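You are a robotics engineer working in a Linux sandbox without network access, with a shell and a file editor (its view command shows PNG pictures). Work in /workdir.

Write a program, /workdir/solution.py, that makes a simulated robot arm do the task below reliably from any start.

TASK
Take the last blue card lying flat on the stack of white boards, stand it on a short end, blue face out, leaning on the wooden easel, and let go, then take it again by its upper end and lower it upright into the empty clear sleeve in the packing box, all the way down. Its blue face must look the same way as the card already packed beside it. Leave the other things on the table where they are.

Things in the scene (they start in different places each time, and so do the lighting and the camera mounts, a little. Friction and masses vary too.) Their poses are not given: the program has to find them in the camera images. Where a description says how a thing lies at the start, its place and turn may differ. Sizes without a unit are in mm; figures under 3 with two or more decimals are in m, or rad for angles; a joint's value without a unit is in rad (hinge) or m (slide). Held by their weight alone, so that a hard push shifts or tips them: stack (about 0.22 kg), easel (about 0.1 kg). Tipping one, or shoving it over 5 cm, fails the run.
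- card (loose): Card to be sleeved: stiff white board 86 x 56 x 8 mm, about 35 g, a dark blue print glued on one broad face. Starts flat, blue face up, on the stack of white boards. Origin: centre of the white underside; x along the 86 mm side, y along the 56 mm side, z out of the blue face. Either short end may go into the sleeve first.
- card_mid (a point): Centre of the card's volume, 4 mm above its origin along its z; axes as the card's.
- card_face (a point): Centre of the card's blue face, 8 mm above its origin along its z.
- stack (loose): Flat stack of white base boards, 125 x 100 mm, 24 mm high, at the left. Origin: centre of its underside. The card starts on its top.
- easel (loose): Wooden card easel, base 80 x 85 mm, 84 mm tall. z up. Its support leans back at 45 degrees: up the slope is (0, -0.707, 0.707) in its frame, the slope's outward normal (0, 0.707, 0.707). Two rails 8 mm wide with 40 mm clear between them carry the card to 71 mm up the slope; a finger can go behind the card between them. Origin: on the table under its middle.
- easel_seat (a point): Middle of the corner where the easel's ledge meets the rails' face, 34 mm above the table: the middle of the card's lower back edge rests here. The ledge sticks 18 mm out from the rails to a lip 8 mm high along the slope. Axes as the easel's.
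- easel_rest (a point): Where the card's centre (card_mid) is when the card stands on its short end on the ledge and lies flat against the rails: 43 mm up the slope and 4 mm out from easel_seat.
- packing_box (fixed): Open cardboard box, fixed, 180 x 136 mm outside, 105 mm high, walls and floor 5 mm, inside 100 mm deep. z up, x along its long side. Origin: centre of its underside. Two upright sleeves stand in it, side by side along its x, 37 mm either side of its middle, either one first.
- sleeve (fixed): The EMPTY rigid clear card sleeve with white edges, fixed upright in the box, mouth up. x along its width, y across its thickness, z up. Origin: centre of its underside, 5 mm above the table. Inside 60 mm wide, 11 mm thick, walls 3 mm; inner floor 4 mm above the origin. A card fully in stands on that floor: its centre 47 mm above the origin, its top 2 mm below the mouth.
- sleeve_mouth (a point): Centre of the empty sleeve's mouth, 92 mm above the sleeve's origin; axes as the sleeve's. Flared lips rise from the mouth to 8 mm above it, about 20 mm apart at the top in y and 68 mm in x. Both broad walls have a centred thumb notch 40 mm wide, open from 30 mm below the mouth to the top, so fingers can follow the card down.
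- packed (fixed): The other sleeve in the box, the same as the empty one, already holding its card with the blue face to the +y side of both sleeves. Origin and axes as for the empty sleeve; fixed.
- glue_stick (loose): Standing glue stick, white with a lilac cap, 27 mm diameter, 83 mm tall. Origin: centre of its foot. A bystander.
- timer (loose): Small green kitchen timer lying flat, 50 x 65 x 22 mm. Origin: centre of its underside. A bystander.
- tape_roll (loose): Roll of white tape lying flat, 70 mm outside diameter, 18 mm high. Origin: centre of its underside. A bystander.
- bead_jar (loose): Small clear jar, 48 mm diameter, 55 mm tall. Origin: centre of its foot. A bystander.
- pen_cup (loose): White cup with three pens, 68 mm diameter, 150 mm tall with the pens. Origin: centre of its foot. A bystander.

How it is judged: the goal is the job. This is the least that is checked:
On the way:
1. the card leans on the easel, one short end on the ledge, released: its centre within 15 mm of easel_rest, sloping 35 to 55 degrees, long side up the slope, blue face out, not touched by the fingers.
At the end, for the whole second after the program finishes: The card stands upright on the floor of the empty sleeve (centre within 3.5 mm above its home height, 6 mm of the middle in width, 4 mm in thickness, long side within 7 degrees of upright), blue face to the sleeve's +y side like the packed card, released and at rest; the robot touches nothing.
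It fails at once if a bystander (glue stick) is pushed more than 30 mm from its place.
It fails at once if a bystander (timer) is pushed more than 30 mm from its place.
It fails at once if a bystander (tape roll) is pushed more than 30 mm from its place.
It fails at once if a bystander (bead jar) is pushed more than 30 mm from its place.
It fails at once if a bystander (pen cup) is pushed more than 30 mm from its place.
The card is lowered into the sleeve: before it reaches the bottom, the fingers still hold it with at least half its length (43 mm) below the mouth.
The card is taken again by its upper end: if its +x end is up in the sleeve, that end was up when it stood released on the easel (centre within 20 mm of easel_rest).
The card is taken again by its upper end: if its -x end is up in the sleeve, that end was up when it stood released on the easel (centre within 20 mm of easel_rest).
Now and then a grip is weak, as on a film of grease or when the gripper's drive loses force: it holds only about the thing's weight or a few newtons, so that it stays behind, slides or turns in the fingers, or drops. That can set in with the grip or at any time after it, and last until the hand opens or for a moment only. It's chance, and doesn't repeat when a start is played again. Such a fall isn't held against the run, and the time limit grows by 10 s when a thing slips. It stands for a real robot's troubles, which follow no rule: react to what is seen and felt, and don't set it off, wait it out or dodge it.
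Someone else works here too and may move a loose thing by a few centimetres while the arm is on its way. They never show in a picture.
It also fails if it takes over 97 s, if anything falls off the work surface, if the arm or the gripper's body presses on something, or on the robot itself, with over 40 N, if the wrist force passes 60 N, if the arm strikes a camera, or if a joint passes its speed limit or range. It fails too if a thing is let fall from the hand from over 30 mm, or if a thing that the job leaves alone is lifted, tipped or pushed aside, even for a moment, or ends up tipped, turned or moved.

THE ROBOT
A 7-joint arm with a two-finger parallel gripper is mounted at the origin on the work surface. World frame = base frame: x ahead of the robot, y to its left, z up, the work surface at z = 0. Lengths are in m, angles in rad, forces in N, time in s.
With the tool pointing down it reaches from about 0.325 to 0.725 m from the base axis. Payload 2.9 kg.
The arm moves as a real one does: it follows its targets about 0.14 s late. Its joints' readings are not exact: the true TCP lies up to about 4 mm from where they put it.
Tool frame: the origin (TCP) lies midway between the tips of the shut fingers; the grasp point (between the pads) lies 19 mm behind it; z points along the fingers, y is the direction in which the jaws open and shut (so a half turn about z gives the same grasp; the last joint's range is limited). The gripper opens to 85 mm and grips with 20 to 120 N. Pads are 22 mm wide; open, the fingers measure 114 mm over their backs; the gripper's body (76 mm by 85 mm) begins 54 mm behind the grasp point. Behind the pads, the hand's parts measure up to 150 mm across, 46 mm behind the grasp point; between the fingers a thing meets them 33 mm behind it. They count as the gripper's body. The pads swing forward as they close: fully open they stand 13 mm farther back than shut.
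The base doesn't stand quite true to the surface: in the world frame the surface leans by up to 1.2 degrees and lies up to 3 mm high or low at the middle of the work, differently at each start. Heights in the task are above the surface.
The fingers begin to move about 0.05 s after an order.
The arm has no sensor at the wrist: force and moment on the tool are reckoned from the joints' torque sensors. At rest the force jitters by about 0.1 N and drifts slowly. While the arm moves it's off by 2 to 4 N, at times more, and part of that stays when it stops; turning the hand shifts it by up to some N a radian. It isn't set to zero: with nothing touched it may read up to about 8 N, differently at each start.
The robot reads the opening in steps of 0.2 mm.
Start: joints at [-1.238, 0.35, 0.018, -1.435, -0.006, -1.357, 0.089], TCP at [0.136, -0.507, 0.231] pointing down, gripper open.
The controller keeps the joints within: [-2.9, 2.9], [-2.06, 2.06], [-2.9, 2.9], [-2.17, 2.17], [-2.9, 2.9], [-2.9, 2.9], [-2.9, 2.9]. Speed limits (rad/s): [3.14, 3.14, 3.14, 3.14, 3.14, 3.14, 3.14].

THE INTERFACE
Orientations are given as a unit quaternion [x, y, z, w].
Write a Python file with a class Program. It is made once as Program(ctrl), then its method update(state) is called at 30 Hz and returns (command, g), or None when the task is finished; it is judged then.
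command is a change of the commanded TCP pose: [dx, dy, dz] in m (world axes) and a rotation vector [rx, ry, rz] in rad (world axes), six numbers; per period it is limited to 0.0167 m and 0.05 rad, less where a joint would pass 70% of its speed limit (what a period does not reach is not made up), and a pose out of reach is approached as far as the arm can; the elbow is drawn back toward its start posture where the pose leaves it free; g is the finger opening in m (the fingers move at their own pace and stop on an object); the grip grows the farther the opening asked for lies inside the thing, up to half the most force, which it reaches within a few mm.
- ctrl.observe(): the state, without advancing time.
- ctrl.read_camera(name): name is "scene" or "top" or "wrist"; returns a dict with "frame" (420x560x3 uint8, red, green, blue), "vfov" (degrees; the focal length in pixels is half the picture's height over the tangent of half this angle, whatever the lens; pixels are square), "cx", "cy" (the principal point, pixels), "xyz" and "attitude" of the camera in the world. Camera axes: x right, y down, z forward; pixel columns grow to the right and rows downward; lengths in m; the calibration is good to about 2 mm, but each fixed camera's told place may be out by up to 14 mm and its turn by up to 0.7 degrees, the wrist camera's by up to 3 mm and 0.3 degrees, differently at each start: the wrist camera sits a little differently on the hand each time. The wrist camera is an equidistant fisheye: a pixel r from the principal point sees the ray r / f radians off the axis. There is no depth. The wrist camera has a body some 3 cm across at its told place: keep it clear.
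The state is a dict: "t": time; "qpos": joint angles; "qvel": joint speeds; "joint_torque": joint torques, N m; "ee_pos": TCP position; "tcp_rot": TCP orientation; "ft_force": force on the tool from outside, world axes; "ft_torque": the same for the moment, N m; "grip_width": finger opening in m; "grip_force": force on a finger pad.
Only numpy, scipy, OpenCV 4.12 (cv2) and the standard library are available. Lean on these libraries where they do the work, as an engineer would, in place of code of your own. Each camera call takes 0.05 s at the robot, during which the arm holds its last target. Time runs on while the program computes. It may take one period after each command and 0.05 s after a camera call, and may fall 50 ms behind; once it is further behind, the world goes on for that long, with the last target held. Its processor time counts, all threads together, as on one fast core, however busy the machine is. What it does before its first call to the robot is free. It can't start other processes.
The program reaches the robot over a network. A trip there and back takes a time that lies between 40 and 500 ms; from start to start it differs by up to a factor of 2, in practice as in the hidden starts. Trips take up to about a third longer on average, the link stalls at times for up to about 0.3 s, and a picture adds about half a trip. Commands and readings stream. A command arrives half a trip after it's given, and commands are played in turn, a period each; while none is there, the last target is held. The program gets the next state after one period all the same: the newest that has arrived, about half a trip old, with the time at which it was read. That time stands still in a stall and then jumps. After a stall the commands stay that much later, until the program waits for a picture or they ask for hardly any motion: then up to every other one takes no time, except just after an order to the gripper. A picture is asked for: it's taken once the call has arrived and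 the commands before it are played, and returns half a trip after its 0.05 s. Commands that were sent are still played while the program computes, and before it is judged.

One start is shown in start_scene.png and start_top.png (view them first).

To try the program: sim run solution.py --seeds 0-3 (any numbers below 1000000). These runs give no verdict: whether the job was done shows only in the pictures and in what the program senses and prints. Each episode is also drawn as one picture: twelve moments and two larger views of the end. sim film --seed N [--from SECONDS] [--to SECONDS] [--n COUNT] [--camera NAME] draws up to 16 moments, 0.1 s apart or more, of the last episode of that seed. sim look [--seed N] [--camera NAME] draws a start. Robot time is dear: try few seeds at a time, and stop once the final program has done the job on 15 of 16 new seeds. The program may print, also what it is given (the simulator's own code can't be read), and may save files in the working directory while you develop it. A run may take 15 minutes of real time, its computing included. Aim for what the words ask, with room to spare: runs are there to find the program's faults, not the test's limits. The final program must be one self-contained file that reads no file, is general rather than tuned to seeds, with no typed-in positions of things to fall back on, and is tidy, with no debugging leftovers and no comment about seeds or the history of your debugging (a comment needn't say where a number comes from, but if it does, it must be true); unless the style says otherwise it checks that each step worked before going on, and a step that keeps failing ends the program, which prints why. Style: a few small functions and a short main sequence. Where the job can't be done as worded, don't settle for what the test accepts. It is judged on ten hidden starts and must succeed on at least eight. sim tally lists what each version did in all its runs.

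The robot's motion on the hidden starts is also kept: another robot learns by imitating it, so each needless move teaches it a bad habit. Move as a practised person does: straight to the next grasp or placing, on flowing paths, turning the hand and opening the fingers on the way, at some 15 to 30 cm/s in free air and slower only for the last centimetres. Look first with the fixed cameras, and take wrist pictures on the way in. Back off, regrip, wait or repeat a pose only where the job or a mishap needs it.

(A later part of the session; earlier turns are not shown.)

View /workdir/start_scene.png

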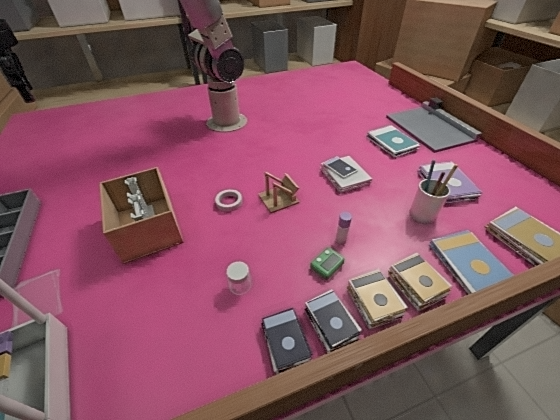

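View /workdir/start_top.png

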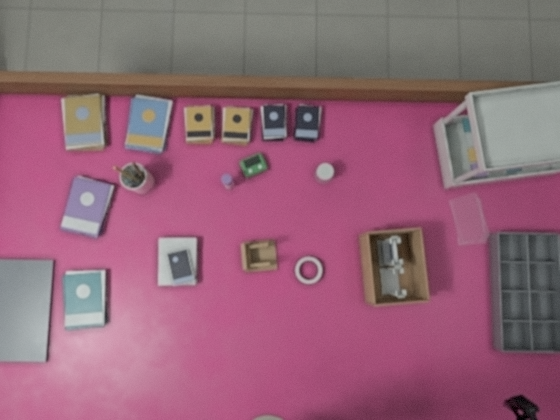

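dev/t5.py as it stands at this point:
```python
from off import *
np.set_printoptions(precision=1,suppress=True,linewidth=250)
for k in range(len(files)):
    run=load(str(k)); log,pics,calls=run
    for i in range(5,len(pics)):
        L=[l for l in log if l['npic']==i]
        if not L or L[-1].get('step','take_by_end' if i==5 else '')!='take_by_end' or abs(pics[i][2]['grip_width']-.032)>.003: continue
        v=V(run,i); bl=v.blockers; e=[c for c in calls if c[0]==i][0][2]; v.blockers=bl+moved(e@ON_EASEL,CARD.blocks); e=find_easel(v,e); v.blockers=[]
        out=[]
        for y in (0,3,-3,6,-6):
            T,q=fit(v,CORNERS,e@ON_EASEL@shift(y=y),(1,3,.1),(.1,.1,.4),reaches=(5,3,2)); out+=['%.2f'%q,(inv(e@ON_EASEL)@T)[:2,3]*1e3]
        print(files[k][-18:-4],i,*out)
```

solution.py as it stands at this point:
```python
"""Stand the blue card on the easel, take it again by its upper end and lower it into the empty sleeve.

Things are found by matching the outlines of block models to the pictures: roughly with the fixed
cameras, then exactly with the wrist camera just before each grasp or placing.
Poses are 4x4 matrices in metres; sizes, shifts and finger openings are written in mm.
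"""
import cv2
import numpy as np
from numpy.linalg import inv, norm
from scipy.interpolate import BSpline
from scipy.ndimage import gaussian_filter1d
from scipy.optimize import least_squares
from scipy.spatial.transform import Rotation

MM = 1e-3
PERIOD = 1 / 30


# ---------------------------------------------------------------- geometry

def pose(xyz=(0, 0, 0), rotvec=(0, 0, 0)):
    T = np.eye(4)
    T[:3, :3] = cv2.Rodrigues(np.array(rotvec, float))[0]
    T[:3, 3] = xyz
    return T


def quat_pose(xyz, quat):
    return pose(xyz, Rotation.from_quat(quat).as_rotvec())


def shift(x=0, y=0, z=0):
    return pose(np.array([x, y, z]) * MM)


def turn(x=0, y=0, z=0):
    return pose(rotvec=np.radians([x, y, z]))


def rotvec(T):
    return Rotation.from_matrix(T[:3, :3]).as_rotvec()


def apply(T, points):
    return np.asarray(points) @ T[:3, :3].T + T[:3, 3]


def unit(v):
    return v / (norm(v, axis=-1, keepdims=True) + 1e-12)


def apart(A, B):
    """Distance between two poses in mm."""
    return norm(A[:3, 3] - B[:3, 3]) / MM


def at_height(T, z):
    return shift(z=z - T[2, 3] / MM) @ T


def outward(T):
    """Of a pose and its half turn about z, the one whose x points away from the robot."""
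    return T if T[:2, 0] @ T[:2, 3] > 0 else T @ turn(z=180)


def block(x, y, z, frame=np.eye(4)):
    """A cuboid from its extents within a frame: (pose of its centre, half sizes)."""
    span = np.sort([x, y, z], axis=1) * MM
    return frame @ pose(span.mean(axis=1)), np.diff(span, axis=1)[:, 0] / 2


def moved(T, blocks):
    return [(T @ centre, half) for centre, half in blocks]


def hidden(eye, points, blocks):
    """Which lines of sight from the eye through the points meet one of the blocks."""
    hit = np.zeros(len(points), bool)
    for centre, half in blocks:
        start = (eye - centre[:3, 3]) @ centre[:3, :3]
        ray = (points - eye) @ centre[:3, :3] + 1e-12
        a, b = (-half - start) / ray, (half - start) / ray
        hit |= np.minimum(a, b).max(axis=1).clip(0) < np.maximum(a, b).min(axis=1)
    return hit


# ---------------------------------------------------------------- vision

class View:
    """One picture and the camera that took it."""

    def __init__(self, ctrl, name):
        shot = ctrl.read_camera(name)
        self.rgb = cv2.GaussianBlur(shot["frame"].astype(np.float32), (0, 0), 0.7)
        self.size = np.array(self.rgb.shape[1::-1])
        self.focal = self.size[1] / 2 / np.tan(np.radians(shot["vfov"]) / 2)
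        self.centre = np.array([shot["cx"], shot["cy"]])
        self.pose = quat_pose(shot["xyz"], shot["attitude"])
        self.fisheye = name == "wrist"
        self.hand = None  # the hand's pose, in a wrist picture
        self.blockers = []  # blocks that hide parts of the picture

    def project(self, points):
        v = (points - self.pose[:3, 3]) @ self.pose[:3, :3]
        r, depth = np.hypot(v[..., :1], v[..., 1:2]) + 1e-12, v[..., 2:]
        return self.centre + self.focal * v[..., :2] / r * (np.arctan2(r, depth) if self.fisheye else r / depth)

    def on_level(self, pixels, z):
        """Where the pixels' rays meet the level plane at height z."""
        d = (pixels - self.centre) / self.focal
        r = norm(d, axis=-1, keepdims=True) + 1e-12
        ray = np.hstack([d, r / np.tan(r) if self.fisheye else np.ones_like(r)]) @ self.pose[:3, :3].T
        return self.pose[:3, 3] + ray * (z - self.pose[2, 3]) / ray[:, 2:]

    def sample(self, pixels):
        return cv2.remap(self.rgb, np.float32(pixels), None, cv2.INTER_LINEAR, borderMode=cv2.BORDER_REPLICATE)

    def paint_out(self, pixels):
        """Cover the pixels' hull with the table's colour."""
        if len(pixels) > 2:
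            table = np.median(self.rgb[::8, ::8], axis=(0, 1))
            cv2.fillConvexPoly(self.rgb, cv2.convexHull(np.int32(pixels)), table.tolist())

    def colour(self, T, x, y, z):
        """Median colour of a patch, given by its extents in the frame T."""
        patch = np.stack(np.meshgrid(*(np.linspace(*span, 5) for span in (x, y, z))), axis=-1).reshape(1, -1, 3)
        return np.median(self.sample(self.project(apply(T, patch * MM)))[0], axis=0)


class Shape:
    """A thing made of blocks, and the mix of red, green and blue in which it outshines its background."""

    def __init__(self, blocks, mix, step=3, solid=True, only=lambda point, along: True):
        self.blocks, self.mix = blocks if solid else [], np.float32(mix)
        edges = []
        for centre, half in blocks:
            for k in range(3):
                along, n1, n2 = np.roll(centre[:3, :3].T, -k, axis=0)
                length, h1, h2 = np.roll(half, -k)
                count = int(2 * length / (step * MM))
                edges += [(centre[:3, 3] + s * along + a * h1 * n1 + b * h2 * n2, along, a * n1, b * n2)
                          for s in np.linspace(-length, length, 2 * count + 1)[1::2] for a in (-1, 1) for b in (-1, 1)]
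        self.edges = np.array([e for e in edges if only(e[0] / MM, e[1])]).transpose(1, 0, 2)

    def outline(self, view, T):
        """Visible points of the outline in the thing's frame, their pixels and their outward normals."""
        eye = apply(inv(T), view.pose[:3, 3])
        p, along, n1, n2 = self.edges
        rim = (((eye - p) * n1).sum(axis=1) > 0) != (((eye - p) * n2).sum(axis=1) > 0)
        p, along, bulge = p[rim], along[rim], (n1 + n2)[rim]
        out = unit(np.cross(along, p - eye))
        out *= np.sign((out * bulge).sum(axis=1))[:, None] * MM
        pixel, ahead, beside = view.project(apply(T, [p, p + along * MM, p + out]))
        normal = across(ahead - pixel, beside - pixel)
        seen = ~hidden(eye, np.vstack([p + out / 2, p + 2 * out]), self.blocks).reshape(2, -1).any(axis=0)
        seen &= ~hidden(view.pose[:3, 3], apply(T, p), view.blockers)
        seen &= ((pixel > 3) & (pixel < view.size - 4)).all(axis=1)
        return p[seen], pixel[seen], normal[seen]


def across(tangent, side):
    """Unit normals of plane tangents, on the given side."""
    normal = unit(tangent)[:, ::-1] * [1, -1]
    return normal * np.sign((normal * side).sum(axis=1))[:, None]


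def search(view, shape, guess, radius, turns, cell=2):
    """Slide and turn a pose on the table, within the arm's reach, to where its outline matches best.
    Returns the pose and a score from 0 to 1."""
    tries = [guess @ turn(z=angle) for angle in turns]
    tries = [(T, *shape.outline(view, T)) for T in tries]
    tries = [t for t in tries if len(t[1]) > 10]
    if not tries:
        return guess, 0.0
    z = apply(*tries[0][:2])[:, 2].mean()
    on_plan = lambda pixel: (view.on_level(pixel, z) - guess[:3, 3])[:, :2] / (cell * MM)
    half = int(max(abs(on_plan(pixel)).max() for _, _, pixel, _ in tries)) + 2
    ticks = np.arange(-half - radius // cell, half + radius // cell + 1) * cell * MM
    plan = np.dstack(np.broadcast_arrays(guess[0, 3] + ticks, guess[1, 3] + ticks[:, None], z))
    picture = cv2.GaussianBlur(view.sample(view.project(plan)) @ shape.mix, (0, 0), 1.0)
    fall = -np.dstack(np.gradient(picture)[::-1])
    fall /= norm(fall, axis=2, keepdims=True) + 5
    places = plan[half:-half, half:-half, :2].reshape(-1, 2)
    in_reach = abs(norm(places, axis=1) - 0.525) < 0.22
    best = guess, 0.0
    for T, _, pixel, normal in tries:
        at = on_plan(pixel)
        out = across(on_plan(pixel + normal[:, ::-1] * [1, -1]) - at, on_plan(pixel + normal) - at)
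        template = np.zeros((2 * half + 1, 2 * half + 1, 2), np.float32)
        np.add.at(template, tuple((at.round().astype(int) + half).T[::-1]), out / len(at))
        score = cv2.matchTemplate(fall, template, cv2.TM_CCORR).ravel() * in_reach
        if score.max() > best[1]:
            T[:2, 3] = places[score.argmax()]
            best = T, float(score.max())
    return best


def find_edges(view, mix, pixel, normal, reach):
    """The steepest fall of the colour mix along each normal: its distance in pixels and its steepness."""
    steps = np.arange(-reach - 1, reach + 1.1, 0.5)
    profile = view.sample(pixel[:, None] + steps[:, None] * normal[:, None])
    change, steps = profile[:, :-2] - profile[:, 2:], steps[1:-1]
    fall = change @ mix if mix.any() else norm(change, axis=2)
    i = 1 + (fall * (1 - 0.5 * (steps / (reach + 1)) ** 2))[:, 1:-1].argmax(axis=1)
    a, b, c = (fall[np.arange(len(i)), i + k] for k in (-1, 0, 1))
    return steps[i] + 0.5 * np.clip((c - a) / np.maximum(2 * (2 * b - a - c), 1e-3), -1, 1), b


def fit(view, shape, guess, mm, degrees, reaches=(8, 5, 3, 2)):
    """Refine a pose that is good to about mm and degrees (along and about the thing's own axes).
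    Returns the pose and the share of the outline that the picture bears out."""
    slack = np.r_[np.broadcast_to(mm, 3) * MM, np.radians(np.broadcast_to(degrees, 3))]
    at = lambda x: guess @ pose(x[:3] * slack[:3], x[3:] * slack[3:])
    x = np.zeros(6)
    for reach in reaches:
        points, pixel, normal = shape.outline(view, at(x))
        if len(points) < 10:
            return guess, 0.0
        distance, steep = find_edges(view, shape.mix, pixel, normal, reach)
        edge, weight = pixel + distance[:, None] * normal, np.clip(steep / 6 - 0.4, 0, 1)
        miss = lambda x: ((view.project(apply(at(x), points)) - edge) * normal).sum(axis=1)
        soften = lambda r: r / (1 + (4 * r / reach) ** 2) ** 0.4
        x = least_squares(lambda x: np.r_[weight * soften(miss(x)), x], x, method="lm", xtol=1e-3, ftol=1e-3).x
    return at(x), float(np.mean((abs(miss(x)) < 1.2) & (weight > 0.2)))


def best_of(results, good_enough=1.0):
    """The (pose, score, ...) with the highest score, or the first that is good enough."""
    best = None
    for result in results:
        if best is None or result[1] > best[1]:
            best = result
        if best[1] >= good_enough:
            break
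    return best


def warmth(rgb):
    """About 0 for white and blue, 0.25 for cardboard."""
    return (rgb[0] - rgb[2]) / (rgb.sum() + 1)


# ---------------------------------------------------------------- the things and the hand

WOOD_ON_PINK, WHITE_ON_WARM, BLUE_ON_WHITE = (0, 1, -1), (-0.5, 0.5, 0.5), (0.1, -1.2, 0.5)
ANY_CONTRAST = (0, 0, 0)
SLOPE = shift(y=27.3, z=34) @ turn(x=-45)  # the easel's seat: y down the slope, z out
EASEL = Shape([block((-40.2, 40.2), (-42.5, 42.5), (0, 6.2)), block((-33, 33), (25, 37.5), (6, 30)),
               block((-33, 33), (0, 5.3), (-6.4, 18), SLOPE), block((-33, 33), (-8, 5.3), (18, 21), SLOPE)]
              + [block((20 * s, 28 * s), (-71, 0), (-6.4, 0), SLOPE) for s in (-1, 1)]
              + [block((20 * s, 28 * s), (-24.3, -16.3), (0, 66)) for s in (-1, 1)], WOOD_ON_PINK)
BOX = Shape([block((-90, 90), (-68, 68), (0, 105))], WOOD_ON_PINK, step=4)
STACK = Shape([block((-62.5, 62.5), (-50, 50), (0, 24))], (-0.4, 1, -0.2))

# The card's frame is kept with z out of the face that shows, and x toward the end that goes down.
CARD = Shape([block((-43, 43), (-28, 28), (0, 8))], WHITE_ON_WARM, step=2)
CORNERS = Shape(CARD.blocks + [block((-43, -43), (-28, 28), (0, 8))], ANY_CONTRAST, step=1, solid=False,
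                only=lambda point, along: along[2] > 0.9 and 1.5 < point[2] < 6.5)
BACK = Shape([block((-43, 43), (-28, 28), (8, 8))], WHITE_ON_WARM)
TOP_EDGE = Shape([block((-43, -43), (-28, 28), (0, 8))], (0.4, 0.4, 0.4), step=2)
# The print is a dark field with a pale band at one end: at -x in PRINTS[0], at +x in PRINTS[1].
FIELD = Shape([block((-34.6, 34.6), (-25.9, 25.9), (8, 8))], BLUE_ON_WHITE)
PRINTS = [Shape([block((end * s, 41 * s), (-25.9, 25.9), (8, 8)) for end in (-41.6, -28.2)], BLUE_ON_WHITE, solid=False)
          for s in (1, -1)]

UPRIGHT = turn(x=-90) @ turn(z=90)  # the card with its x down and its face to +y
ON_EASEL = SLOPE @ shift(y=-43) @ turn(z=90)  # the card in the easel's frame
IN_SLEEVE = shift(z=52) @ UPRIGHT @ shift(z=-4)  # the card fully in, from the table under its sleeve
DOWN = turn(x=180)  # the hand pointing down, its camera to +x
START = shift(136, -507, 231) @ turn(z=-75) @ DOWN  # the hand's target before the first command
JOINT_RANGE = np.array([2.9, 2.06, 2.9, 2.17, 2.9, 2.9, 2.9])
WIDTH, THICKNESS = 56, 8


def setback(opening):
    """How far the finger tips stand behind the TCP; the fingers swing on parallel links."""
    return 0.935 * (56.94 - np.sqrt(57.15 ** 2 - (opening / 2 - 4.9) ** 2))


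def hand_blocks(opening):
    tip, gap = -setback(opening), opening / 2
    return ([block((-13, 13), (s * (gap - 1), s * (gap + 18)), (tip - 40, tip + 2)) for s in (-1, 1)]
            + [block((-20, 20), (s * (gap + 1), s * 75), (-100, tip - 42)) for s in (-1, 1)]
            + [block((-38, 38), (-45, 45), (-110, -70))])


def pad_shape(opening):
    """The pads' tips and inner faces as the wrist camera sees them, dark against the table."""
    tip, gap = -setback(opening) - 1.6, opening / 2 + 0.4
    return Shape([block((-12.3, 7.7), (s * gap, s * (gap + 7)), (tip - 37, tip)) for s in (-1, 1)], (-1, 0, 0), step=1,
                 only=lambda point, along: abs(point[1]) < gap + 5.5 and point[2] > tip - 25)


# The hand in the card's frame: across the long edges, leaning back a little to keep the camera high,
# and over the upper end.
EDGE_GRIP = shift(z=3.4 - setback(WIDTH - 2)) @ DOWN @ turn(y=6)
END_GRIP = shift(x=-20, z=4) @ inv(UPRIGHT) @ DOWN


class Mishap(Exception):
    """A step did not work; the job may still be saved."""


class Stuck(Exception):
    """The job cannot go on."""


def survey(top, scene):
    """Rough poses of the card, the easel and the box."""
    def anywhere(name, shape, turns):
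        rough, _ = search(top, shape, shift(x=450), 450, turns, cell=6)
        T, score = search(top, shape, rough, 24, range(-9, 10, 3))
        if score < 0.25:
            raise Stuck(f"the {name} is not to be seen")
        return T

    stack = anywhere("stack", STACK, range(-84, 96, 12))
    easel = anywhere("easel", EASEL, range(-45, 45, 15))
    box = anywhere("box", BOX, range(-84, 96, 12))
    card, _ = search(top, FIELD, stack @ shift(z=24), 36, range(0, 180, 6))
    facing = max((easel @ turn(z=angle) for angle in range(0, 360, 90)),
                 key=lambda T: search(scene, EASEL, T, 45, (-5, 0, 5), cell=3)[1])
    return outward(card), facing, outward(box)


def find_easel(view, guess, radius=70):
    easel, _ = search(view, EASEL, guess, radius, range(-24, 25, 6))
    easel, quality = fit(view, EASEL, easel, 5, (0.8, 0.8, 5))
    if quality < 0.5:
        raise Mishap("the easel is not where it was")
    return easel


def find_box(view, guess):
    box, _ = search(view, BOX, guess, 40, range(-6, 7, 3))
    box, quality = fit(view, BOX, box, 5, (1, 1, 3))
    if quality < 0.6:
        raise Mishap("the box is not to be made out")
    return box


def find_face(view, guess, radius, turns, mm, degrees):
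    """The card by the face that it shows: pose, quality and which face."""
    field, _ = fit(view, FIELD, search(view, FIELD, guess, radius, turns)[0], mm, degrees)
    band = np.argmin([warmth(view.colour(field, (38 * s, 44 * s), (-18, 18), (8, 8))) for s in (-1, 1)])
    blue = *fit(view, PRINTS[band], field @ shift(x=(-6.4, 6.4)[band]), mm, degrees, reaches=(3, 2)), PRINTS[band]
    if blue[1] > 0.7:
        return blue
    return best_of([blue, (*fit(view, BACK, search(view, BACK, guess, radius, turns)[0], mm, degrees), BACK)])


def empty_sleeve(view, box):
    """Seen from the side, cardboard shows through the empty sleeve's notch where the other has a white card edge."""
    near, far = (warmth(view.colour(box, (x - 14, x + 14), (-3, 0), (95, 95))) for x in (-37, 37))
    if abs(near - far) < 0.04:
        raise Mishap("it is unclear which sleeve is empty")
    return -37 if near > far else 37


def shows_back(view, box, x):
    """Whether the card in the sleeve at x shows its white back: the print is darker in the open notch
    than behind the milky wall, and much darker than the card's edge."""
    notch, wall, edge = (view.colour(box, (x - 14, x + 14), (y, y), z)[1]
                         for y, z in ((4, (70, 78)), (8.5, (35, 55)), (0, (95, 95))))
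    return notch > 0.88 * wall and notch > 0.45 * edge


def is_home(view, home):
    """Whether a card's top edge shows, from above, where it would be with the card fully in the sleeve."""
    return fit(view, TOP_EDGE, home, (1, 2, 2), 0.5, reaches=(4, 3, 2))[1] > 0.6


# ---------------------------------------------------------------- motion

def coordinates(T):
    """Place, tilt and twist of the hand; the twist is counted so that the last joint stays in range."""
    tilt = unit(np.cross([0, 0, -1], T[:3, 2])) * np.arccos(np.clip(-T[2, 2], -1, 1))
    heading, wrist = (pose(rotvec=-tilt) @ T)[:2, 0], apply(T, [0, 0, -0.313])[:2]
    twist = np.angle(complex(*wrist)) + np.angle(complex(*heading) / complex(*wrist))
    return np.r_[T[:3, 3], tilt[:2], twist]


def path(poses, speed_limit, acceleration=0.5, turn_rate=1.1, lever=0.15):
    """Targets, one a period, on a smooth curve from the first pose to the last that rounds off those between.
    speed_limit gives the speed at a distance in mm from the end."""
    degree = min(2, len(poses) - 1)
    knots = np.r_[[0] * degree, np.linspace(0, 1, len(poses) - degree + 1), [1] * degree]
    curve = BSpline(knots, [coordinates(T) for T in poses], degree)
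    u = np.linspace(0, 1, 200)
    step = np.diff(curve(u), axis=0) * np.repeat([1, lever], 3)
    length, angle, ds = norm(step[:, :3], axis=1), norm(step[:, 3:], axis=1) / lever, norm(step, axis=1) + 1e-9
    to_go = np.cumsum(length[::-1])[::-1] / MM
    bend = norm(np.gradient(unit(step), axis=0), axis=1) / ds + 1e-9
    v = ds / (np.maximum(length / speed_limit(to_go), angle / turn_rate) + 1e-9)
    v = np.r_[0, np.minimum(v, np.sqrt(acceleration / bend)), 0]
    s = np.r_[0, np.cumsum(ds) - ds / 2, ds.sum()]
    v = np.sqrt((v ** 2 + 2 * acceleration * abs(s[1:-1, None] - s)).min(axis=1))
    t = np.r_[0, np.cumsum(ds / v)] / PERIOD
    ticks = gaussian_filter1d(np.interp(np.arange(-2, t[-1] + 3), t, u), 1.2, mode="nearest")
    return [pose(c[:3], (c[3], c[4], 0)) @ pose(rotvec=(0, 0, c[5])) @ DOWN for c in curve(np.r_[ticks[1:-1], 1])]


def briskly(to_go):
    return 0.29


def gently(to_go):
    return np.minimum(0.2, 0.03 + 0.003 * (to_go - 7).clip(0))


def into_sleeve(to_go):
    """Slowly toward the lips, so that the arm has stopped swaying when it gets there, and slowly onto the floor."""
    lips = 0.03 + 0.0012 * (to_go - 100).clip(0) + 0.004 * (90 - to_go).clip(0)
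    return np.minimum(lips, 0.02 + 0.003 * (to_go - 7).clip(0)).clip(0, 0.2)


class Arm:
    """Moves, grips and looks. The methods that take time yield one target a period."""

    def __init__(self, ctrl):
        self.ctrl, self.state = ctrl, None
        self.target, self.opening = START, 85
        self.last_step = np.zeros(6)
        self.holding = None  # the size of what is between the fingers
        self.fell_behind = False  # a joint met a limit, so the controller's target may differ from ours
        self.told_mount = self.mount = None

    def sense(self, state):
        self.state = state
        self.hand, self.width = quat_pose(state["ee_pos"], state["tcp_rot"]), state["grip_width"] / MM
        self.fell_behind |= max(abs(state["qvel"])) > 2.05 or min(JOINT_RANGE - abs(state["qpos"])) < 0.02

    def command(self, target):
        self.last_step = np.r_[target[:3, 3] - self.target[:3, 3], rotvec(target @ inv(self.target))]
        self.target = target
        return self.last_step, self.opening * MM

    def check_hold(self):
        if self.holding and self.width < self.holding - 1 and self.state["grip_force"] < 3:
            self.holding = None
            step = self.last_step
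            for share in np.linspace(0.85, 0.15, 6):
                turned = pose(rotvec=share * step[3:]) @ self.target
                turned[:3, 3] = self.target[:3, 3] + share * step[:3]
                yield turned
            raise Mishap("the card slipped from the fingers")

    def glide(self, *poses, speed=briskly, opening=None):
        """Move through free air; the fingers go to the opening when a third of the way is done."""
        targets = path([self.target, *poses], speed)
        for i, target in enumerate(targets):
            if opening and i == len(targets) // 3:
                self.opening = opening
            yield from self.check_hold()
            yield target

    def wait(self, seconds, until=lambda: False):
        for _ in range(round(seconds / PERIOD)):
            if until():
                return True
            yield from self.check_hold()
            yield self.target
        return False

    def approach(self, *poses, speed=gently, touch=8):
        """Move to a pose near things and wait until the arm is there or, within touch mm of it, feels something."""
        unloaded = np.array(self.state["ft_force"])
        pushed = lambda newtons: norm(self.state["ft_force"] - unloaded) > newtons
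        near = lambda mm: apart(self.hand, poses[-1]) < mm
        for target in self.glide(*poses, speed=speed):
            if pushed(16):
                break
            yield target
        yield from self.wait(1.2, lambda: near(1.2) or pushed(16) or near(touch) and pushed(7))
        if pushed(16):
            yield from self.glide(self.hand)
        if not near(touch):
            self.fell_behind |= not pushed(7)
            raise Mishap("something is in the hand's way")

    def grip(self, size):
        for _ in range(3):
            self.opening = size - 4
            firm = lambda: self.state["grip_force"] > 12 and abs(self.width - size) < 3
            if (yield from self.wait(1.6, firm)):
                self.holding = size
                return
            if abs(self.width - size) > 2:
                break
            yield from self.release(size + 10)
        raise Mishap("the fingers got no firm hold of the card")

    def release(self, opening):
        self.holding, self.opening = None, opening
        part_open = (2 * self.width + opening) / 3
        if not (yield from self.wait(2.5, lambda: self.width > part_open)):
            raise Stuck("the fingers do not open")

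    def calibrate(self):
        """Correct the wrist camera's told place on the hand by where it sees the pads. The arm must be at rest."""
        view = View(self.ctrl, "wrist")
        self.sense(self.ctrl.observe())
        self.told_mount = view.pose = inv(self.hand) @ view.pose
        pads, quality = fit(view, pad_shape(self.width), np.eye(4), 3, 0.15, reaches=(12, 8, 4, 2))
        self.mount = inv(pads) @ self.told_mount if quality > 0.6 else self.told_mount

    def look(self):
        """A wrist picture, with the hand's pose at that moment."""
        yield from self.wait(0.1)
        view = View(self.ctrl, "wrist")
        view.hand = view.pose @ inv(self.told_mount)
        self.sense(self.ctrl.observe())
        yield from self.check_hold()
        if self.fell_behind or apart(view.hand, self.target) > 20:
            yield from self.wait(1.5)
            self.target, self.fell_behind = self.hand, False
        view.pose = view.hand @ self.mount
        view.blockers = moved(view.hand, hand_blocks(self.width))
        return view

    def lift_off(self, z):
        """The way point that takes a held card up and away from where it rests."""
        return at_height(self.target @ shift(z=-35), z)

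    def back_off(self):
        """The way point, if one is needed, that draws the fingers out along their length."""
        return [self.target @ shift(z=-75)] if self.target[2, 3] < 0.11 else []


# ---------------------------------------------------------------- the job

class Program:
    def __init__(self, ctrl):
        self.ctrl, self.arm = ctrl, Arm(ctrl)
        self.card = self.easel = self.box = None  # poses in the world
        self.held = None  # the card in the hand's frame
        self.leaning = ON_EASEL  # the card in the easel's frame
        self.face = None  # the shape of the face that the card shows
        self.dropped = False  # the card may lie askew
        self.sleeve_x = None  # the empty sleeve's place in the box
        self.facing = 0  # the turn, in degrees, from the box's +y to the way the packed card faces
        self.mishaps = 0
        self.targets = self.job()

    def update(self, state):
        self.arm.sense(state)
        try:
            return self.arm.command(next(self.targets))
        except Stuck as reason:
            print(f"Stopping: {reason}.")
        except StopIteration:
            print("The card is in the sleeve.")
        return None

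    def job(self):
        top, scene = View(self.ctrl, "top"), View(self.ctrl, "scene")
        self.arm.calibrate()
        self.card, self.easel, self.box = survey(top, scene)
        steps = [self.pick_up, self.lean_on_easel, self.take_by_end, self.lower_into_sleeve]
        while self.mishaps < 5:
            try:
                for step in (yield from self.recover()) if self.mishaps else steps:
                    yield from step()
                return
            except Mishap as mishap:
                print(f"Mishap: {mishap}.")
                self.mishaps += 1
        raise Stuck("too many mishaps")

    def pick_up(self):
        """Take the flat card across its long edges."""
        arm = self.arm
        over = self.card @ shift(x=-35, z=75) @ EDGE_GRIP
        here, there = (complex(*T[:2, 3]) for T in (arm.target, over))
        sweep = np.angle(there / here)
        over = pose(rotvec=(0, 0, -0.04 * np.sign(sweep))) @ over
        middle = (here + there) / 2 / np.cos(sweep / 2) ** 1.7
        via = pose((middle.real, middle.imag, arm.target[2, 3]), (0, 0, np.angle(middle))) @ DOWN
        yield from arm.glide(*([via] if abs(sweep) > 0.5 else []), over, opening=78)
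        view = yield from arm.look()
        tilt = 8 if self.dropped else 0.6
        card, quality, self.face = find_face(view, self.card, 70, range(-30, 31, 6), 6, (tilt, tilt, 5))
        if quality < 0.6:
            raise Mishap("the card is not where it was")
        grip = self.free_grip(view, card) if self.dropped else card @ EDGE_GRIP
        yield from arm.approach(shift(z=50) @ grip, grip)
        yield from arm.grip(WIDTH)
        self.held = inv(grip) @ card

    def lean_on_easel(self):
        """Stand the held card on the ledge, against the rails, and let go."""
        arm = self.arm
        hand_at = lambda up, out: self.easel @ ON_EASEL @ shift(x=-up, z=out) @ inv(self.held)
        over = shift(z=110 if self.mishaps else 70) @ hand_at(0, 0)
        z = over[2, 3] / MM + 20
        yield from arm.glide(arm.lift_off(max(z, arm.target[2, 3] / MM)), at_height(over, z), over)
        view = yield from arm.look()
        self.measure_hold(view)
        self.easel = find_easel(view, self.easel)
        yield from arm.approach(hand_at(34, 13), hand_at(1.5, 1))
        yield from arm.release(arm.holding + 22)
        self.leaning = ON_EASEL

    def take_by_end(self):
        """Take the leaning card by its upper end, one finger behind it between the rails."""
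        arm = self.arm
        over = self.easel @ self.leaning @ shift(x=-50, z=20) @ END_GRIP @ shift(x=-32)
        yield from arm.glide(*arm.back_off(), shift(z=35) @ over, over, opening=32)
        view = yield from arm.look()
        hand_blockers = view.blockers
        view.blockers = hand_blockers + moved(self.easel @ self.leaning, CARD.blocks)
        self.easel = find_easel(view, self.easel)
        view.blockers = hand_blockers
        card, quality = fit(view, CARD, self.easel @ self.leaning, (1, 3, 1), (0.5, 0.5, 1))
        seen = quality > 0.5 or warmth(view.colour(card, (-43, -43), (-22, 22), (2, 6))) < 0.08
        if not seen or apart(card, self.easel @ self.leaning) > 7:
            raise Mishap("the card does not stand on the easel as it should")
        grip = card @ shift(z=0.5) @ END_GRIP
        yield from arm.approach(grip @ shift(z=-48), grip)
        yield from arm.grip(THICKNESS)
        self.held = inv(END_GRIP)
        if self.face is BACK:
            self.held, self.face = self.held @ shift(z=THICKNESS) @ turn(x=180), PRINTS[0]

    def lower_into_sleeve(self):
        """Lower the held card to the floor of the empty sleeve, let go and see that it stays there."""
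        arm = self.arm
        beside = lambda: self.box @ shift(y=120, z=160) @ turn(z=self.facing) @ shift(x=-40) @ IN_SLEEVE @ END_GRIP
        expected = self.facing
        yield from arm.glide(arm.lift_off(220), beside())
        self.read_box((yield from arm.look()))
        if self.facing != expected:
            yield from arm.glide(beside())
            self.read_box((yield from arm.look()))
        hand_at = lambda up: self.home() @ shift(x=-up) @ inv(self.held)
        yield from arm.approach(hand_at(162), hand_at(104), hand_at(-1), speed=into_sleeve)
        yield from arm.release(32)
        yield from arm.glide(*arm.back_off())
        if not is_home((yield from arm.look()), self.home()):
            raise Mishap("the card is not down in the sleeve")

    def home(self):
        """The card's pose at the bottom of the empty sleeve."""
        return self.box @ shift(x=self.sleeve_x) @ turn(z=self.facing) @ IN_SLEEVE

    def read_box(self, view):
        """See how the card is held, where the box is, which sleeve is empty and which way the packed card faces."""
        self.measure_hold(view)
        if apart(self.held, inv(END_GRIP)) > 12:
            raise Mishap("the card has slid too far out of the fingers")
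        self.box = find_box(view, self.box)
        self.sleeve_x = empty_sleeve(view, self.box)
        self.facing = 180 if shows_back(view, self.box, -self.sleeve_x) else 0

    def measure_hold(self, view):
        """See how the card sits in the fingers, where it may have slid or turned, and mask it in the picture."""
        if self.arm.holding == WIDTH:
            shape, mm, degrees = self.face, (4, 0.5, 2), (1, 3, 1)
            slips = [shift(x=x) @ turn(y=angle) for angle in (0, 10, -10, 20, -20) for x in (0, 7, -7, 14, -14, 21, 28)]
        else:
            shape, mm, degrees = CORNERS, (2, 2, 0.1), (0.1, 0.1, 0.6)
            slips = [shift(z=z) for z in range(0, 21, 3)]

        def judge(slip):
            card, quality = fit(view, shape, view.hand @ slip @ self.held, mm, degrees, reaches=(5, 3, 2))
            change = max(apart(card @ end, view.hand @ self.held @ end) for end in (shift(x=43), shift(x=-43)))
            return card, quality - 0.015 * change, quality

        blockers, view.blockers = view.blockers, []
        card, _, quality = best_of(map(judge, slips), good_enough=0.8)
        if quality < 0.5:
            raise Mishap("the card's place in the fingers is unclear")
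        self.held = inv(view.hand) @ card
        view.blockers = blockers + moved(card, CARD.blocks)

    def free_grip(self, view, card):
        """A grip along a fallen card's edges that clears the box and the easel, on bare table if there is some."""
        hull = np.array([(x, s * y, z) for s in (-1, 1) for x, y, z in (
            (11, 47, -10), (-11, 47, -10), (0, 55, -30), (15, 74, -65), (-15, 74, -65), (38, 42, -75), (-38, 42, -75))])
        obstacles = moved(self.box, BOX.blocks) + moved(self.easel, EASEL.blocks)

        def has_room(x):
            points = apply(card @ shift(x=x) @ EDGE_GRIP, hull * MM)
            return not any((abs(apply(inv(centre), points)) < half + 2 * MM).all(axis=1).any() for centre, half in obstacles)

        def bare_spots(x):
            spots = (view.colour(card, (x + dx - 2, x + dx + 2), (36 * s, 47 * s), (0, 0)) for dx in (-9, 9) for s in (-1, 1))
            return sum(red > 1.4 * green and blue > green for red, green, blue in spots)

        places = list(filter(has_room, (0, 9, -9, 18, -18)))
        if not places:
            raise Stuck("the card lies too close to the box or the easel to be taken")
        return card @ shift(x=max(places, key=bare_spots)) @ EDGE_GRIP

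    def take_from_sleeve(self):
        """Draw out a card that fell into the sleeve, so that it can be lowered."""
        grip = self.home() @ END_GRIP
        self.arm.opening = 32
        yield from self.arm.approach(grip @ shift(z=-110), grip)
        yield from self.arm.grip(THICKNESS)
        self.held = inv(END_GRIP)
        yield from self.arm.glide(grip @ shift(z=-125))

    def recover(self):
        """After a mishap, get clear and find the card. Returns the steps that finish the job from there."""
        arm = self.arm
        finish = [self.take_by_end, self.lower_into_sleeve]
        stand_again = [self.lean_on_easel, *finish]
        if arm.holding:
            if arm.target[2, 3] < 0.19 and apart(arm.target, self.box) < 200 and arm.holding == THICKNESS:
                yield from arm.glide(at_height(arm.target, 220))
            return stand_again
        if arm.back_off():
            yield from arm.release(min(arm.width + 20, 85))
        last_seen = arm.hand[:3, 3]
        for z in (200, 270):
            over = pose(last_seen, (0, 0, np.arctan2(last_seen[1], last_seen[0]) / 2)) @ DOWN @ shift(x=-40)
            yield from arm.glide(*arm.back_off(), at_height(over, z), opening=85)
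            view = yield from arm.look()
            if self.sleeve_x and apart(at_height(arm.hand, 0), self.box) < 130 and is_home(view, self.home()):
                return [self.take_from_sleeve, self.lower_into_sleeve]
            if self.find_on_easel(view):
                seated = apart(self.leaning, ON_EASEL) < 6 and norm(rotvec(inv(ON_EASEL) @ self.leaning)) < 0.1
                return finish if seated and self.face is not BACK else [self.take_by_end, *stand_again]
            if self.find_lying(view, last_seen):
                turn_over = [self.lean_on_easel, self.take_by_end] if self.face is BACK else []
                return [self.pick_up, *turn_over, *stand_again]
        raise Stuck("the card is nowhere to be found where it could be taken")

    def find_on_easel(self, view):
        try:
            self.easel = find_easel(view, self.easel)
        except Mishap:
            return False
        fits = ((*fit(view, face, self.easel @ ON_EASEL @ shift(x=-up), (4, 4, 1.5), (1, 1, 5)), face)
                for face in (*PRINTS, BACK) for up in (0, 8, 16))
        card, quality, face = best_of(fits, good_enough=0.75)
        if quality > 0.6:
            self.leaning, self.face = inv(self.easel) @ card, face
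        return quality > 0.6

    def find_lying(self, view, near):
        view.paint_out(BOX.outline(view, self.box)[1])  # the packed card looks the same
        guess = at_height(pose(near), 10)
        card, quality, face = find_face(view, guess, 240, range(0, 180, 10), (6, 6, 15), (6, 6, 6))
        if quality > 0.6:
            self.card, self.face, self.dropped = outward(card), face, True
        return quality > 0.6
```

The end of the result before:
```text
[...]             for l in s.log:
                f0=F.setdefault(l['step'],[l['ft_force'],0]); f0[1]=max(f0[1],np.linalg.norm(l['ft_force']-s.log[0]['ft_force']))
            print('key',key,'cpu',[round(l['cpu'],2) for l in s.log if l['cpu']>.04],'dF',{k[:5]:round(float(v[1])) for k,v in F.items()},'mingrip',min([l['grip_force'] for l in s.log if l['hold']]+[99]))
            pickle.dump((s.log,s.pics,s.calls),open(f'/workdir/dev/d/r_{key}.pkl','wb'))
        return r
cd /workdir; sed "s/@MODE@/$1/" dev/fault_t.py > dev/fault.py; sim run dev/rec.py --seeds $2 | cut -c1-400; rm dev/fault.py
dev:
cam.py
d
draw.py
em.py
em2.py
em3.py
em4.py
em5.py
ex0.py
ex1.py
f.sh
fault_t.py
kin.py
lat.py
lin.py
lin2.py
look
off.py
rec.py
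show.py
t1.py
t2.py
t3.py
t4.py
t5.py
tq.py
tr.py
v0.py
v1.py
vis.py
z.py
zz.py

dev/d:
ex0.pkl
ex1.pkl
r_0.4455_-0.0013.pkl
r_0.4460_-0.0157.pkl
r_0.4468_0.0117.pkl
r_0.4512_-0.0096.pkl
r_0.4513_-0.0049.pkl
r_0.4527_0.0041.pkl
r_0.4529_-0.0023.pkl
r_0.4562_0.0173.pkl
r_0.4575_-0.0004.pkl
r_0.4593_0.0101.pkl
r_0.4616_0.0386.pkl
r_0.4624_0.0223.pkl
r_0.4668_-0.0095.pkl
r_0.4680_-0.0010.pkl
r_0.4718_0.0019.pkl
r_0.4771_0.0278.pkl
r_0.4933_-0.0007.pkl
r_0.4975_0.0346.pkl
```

```bash
cd /workdir && cat -n solution.py | sed -n 694,800p; cat dev/fault_t.py dev/off.py; cd dev && python3 t5.py
```

```text
   694	
   695	    def take_from_sleeve(self):
   696	        """Draw out a card that fell into the sleeve, so that it can be lowered."""
   697	        grip = self.home() @ END_GRIP
   698	        self.arm.opening = 32
   699	        yield from self.arm.approach(grip @ shift(z=-110), grip)
   700	        yield from self.arm.grip(THICKNESS)
   701	        self.held = inv(END_GRIP)
   702	        yield from self.arm.glide(grip @ shift(z=-125))
   703	
   704	    def recover(self):
   705	        """After a mishap, get clear and find the card. Returns the steps that finish the job from there."""
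   706	        arm = self.arm
   707	        finish = [self.take_by_end, self.lower_into_sleeve]
   708	        stand_again = [self.lean_on_easel, *finish]
   709	        if arm.holding:
   710	            if arm.target[2, 3] < 0.19 and apart(arm.target, self.box) < 200 and arm.holding == THICKNESS:
   711	                yield from arm.glide(at_height(arm.target, 220))
   712	            return stand_again
   713	        if arm.back_off():
   714	            yield from arm.release(min(arm.width + 20, 85))
   715	        last_seen = arm.hand[:3, 3]
   716	        for z in (200, 270):
   717	            over = pose(last_seen, (0, 0, np.arctan2(last_seen[1], last_seen[0]) / 2)) @ DOWN @ shift(x=-40)
   718	            yield from arm.glide(*arm.back_off(), at_height(over, z), opening=85)
   719	            view = yield from arm.look()
   720	            if self.sleeve_x and apart(at_height(arm.hand, 0), self.box) < 130 and is_home(view, self.home()):
   721	                return [self.take_from_sleeve, self.lower_into_sleeve]
   722	            if self.find_on_easel(view):
   723	                seated = apart(self.leaning, ON_EASEL) < 6 and norm(rotvec(inv(ON_EASEL) @ self.leaning)) < 0.1
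   724	                return finish if seated and self.face is not BACK else [self.take_by_end, *stand_again]
   725	            if self.find_lying(view, last_seen):
   726	                turn_over = [self.lean_on_easel, self.take_by_end] if self.face is BACK else []
   727	                return [self.pick_up, *turn_over, *stand_again]
   728	        raise Stuck("the card is nowhere to be found where it could be taken")
   729	
   730	    def find_on_easel(self, view):
   731	        try:
   732	            self.easel = find_easel(view, self.easel)
   733	        except Mishap:
   734	            return False
   735	        fits = ((*fit(view, face, self.easel @ ON_EASEL @ shift(x=-up), (4, 4, 1.5), (1, 1, 5)), face)
   736	                for face in (*PRINTS, BACK) for up in (0, 8, 16))
   737	        card, quality, face = best_of(fits, good_enough=0.75)
   738	        if quality > 0.6:
   739	            self.leaning, self.face = inv(self.easel) @ card, face
   740	        return quality > 0.6
   741	
   742	    def find_lying(self, view, near):
   743	        view.paint_out(BOX.outline(view, self.box)[1])  # the packed card looks the same
   744	        guess = at_height(pose(near), 10)
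   745	        card, quality, face = find_face(view, guess, 240, range(0, 180, 10), (6, 6, 15), (6, 6, 6))
   746	        if quality > 0.6:
   747	            self.card, self.face, self.dropped = outward(card), face, True
   748	        return quality > 0.6
MODE=@MODE@
first=s.mem.get(s.step)==1
if MODE[0]=='jam' and 'w' not in s.mem:
    s.mem['w']=1
    def rb(view,s=s,f=s.p.read_box,G=G,M=MODE):
        r=f(view)
        if s.mem['w']==1: s.p.box=s.p.box@G['shift'](x=M[1],y=M[2]); s.mem['w']=2
        return r
    s.p.read_box=rb
if MODE[0]=='flip' and 'w' not in s.mem and s.step=='take_by_end':
    s.mem['w']=1; s.p.box=s.p.box@G['turn'](z=180)
if MODE[0]=='drop' and s.step==MODE[1] and first:
    k=s.mem['n']=s.mem.get('n',0)+1
    if MODE[2]<=k/30<=MODE[2]+MODE[3]: r=(r[0],(arm.holding or 8)*1e-3+.004)
import sys;sys.path.insert(0,'/workdir')
from show import load,files,draw,sheet
from solution import *
import solution as S
class C:
    def __init__(s,p): s.p=p
    def read_camera(s,n): return s.p
def V(run,i):
    log,pics,calls=run; v=View(C(pics[i][1]),pics[i][0])
    if i>2:
        M=inv(quat_pose(pics[2][2]['ee_pos'],pics[2][2]['tcp_rot']))@quat_pose(pics[2][1]['xyz'],pics[2][1]['attitude'])
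        w=View(C(pics[2][1]),'wrist'); w.pose=M; P=fit(w,pad_shape(pics[2][2]['grip_width']*1e3),np.eye(4),3,.15,reaches=(12,8,4,2))[0]
        v.hand=v.pose@inv(M); v.pose=v.hand@inv(P)@M; v.blockers=moved(v.hand,hand_blocks(pics[i][2]['grip_width']*1e3))
    return v
_0.4593_0.0101 5 1.00 [0.5 0.8] 1.00 [0.6 0.8] 0.69 [ 0.4 -5.9] 0.12 [0.1 3.1] 0.69 [ 0.3 -5.8]
0.4455_-0.0013 5 0.50 [-0.   1.5] 0.50 [0.  1.6] 0.88 [-0.1 -4. ] 0.31 [-0.1  5.4] 0.81 [-0.2 -4.1]
0.4575_-0.0004 5 0.75 [-0.  0.] 0.62 [ 0.1 -0.1] 0.69 [-0.2 -4.1] 0.56 [0.  6.4] 0.69 [-0.4 -4.3]
_0.4527_0.0041 5 0.50 [0.  0.3] 0.50 [0.1 0.3] 0.44 [-0.  -5.2] 0.31 [0.1 5.2] 0.44 [-0.  -5.4]
_0.4624_0.0223 5 0.50 [ 0.2 -0.1] 0.25 [0.1 0.6] 0.75 [-0.3 -2.9] 0.25 [0.1 6.3] 0.56 [ 0.2 -6.6]
0.4513_-0.0049 5 0.44 [0. 0.] 0.50 [0.1 0.1] 0.88 [ 0.1 -3.6] 0.31 [-0.1  7.7] 0.75 [-0.  -3.8]
0.4933_-0.0007 6 0.38 [-0.   0.6] 0.25 [0. 1.] 0.81 [ 0.1 -5.2] 0.25 [0.1 6.8] 0.81 [ 0.  -5.3]
0.4512_-0.0096 5 0.25 [-0.   1.7] 0.25 [0.1 1.9] 0.81 [ 0.3 -5.6] 0.25 [0.1 3.1] 0.75 [ 0.2 -5.6]
_0.4718_0.0019 5 0.62 [-0.2  0.5] 0.62 [-0.1  0.6] 0.56 [-0. -4.] 0.31 [0.  4.9] 0.56 [-0.2 -4.1]
0.4460_-0.0157 5 0.69 [0.3 0.3] 0.88 [-0.1  1.1] 0.31 [ 0. -5.] 1.00 [-0.1  1.2] 0.31 [-0.  -5.2]
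0.4668_-0.0095 5 0.75 [0.1 1.4] 0.75 [0.2 1.5] 0.75 [0.  1.4] 0.50 [-0.1  9.5] 0.62 [ 0.  -5.4]
0.4668_-0.0095 8 0.25 [-0.   0.6] 0.31 [-0.  3.] 1.00 [ 0.  -5.5] 0.31 [0.  3.3] 1.00 [-0.1 -5.6]
_0.4616_0.0386 5 0.94 [0.1 0.4] 0.94 [0.3 0.4] 0.94 [0.  0.3] 0.62 [-0.4 10.1] 0.75 [-0.1 -4. ]
_0.4975_0.0346 5 1.00 [0.3 0.6] 1.00 [0.3 0.7] 1.00 [0.2 0.6] 0.12 [-0.   6.5] 0.25 [ 0.  -7.5]
0.4529_-0.0023 5 1.00 [0.1 1.2] 1.00 [0.3 1.4] 0.75 [-0.  -3.9] 1.00 [0.4 1.4] 0.69 [-0.  -4.1]
0.4529_-0.0023 9 0.69 [0.3 2.1] 0.88 [0.4 2.2] 0.88 [0.2 2. ] 0.94 [0.5 2.3] 0.06 [ 0.  -6.8]
0.4529_-0.0023 11 1.00 [0.  5.1] 1.00 [0.  5.1] 0.31 [ 0.  -4.5] 1.00 [0.1 5.1] 0.44 [ 0.  -4.8]
_0.4468_0.0117 5 1.00 [-0.   0.7] 1.00 [0.1 0.8] 0.19 [-0.  -3.8] 0.56 [-0.3  9.9] 0.31 [ 0.  -5.3]
_0.4468_0.0117 7 1.00 [0.  0.3] 1.00 [0.1 0.4] 0.50 [ 0.  -5.6] 0.88 [0.4 0.6] 0.50 [ 0.  -5.6]
_0.4468_0.0117 10 0.88 [-0.1 -5. ] 0.19 [0.  0.7] 0.94 [-0.1 -5.1] 0.50 [-0.3 10.9] 1.00 [-0.3 -5.3]
0.4680_-0.0010 7 1.00 [0.2 3.3] 1.00 [0.2 3.3] 0.38 [ 0.  -5.4] 1.00 [0.3 3.4] 0.38 [-0.  -5.6]
_0.4771_0.0278 5 0.94 [0.1 0.9] 0.94 [0.2 1. ] 0.38 [ 0.  -4.7] 0.25 [-0.   7.1] 0.31 [-0.  -5.2]
```

```bash
cd /workdir && cp solution.py dev/sol_v_prev.py && python3 - <<'E'
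s=open('solution.py').read()
a=s.index('    def measure_hold(self, view):'); b=s.index('    def free_grip(')
s=s[:a]+'''    def measure_hold(self, view):
        """See how the card sits in the fingers, where it may have slid or turned, and mask it in the picture."""
        if self.arm.holding == WIDTH:
            shape, mm, degrees, clear = self.face, (4, 0.5, 2), (1, 3, 1), 0.45
            slips = [shift(x=x) @ turn(y=angle) for angle in (0, 10, -10, 20, -20) for x in (0, 7, -7, 14, -14, 21, 28)]
        else:
            shape, mm, degrees, clear = CORNERS, (2, 2, 0.1), (0.1, 0.1, 0.6), 0.6
            slips = [shift(x=x, z=z) for z in range(0, 21, 3) for x in (0, 4, -4)]
        card, quality = refit(view, shape, [view.hand @ slip @ self.held for slip in slips], mm, degrees)
        if quality > clear:
            self.held = inv(view.hand) @ card
        view.blockers += moved(view.hand @ self.held, CARD.blocks)

'''+s[b:]
s=s.replace('''def warmth(rgb):''','''def refit(view, shape, guesses, mm, degrees):
    """Fit a card that should be at the first guess but may have slipped to another; small slips are preferred."""
    def judge(guess):
        card, quality = fit(bare, shape, guess, mm, degrees, reaches=(5, 3, 2))
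        change = max(apart(card @ end, guesses[0] @ end) for end in (shift(x=43), shift(x=-43)))
        return card, quality - 0.015 * change, quality

    bare = copy(view)
    bare.blockers = []
    card, _, quality = best_of(map(judge, guesses), good_enough=0.8)
    return card, quality


def warmth(rgb):''')
s=s.replace('import cv2\n','from copy import copy\n\nimport cv2\n',1)
a=s.index('        hand_blockers = view.blockers\n'); b=s.index('        grip = card @ shift(z=0.5)')
s=s[:a]+'''        view.blockers += moved(self.easel @ self.leaning, CARD.blocks)
        self.easel = find_easel(view, self.easel)
        card = self.easel @ self.leaning
        seen, quality = refit(view, CORNERS, [card @ shift(y=y) for y in (0, 3, -3, 6, -6)], (1, 3, 0.1), (0.1, 0.1, 0.4))
        if quality > 0.8 and apart(seen, card) < 8:
            card = seen
        elif warmth(view.colour(card, (-43, -43), (-22, 22), (2, 6))) > 0.08:
            raise Mishap("the card does not stand on the easel as it should")
'''+s[b:]
open('solution.py','w').write(s)
E
cat > dev/t6.py <<'E'
from off import *
import time
np.set_printoptions(precision=1,suppress=True,linewidth=250)
for k in range(len(files)):
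    run=load(str(k)); log,pics,calls=run
    for i in range(5,len(pics)):
        L=[l for l in log if l['npic']==i]
        w=pics[i][2]['grip_width']
        if w<.011 and w>.005:
            v=V(run,i); t=time.process_time()
            slips = [shift(x=x, z=z) for z in range(0, 21, 3) for x in (0, 4, -4)]
            T,q=refit(v,CORNERS,[v.hand@s@inv(END_GRIP) for s in slips],(2, 2, 0.1), (0.1, 0.1, 0.6))
            d=END_GRIP@inv(v.hand)@T
            print(files[k][-18:-4],i,'hold','%.2f'%q,d[:3,3]*1e3,np.degrees(rotvec(d)),'%.2f'%(time.process_time()-t))
        if not L or L[-1].get('step','take_by_end' if i==5 else '')!='take_by_end' or abs(w-.032)>.003: continue
        v=V(run,i); bl=v.blockers; e=[c for c in calls if c[0]==i][0][2]; v.blockers=bl+moved(e@ON_EASEL,CARD.blocks); e=find_easel(v,e); card=e@ON_EASEL
        T,q=refit(v, CORNERS, [card @ shift(y=y) for y in (0, 3, -3, 6, -6)], (1, 3, 0.1), (0.1, 0.1, 0.4))
        print(files[k][-18:-4],i,'easel','%.2f'%q,(inv(card)@T)[:3,3]*1e3,'%.3f'%warmth(v.colour(card, (-43, -43), (-22, 22), (2, 6))))
E
cd dev && python3 t6.py
```

```text
_0.4593_0.0101 5 easel 1.00 [ 0.5  0.8 -0. ] 0.028
_0.4593_0.0101 6 hold 1.00 [-3.4  1.7  0. ] [-0.  -0.   0.6] 0.01
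0.4455_-0.0013 5 easel 0.88 [-0.1 -4.   0. ] 0.026
0.4455_-0.0013 6 hold 0.75 [-2.8  3.2  0. ] [-0.  -0.   0.1] 0.12
0.4575_-0.0004 5 easel 0.75 [-0.  0.  0.] 0.018
0.4575_-0.0004 6 hold 1.00 [-3.   1.1  0. ] [-0.  -0.  -0.3] 0.01
_0.4527_0.0041 5 easel 0.50 [ 0.   0.3 -0. ] 0.052
_0.4527_0.0041 6 hold 1.00 [-3.1  1.3  0. ] [-0.  -0.   0.1] 0.01
_0.4624_0.0223 5 easel 0.75 [-0.3 -2.9  0. ] 0.014
_0.4624_0.0223 6 hold 1.00 [-2.9  0.6  0. ] [ 0.  -0.   0.1] 0.01
0.4513_-0.0049 5 easel 0.88 [ 0.1 -3.6 -0. ] 0.030
0.4513_-0.0049 6 hold 1.00 [-1.7  0.6  0. ] [-0.  -0.   0.2] 0.01
0.4933_-0.0007 6 easel 0.81 [ 0.1 -5.2 -0. ] 0.039
0.4933_-0.0007 7 hold 1.00 [-2.2  0.8  0. ] [ 0.  -0.   0.3] 0.01
0.4512_-0.0096 5 easel 0.81 [ 0.3 -5.6 -0. ] 0.013
0.4512_-0.0096 6 hold 1.00 [-1.2  0.1  0. ] [ 0.  -0.   0.5] 0.01
_0.4718_0.0019 5 easel 0.62 [-0.2  0.5  0. ] 0.021
_0.4718_0.0019 6 hold 0.94 [-3.3  1.6  0. ] [ 0.  -0.   0.2] 0.01
0.4460_-0.0157 5 easel 0.88 [-0.1  1.1  0. ] 0.023
0.4460_-0.0157 6 hold 1.00 [ 1.4  0.2 -0. ] [0. 0. 0.] 0.01
0.4668_-0.0095 5 easel 0.75 [ 0.   1.4 -0. ] 0.023
0.4668_-0.0095 6 hold 1.00 [-0.9 -0.4  0. ] [ 0.  -0.   0.5] 0.01
0.4668_-0.0095 7 hold 0.81 [ 3.1 -4.6  0. ] [-0.  -0.  -0.1] 0.12
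0.4668_-0.0095 8 easel 1.00 [ 0.  -5.5  0. ] 0.027
0.4668_-0.0095 9 hold 1.00 [-0.7 -1.4  0. ] [ 0.   0.  -0.2] 0.01
_0.4616_0.0386 5 easel 0.94 [ 0.1  0.4 -0. ] 0.029
_0.4616_0.0386 6 hold 1.00 [-1.6 -1.7  0. ] [ 0. -0. -0.] 0.01
_0.4616_0.0386 7 hold 1.00 [-1.4 -0.9  0. ] [-0.  -0.  -0.1] 0.00
_0.4616_0.0386 8 hold 1.00 [-1.4 -0.9  0. ] [-0.  -0.  -0.1] 0.00
_0.4616_0.0386 9 hold 1.00 [-1.4 -0.9  0. ] [-0.  -0.  -0.1] 0.00
_0.4616_0.0386 10 hold 1.00 [-1.4 -0.9  0. ] [ 0.  -0.  -0.1] 0.00
_0.4975_0.0346 5 easel 1.00 [ 0.3  0.6 -0. ] 0.036
_0.4975_0.0346 6 hold 0.94 [ 7.5  1.5 -0. ] [0. 0. 0.] 0.06
0.4529_-0.0023 5 easel 1.00 [ 0.1  1.2 -0. ] 0.015
0.4529_-0.0023 9 easel 0.88 [ 0.4  2.2 -0. ] 0.013
0.4529_-0.0023 10 hold 0.69 [ 0.7 -1.9  0. ] [-0.  -0.  -0.1] 0.13
0.4529_-0.0023 11 easel 1.00 [ 0.   5.1 -0. ] 0.010
0.4529_-0.0023 12 hold 1.00 [ 0.  -0.3  0. ] [0.  0.  0.2] 0.01
_0.4468_0.0117 5 easel 1.00 [-0.   0.7  0. ] 0.029
_0.4468_0.0117 7 easel 1.00 [ 0.   0.3 -0. ] 0.032
_0.4468_0.0117 8 hold 1.00 [-2.8 -6.3  0. ] [ 0.  -0.   0.2] 0.01
_0.4468_0.0117 9 hold 0.69 [ 5.3  0.8 -0. ] [0.  0.  0.1] 0.13
_0.4468_0.0117 10 easel 0.94 [-0.1 -5.1  0. ] 0.032
_0.4468_0.0117 11 hold 1.00 [-0.7 -2.2  0. ] [ 0.   0.  -0.1] 0.01
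0.4680_-0.0010 7 easel 1.00 [ 0.2  3.3 -0. ] 0.029
0.4680_-0.0010 8 hold 1.00 [-1.1 -0.7  0. ] [ 0. -0.  0.] 0.01
_0.4771_0.0278 5 easel 0.94 [ 0.1  0.9 -0. ] 0.026
_0.4771_0.0278 6 hold 1.00 [-0.9 -0.6  0. ] [ 0.  0. -0.] 0.00
```

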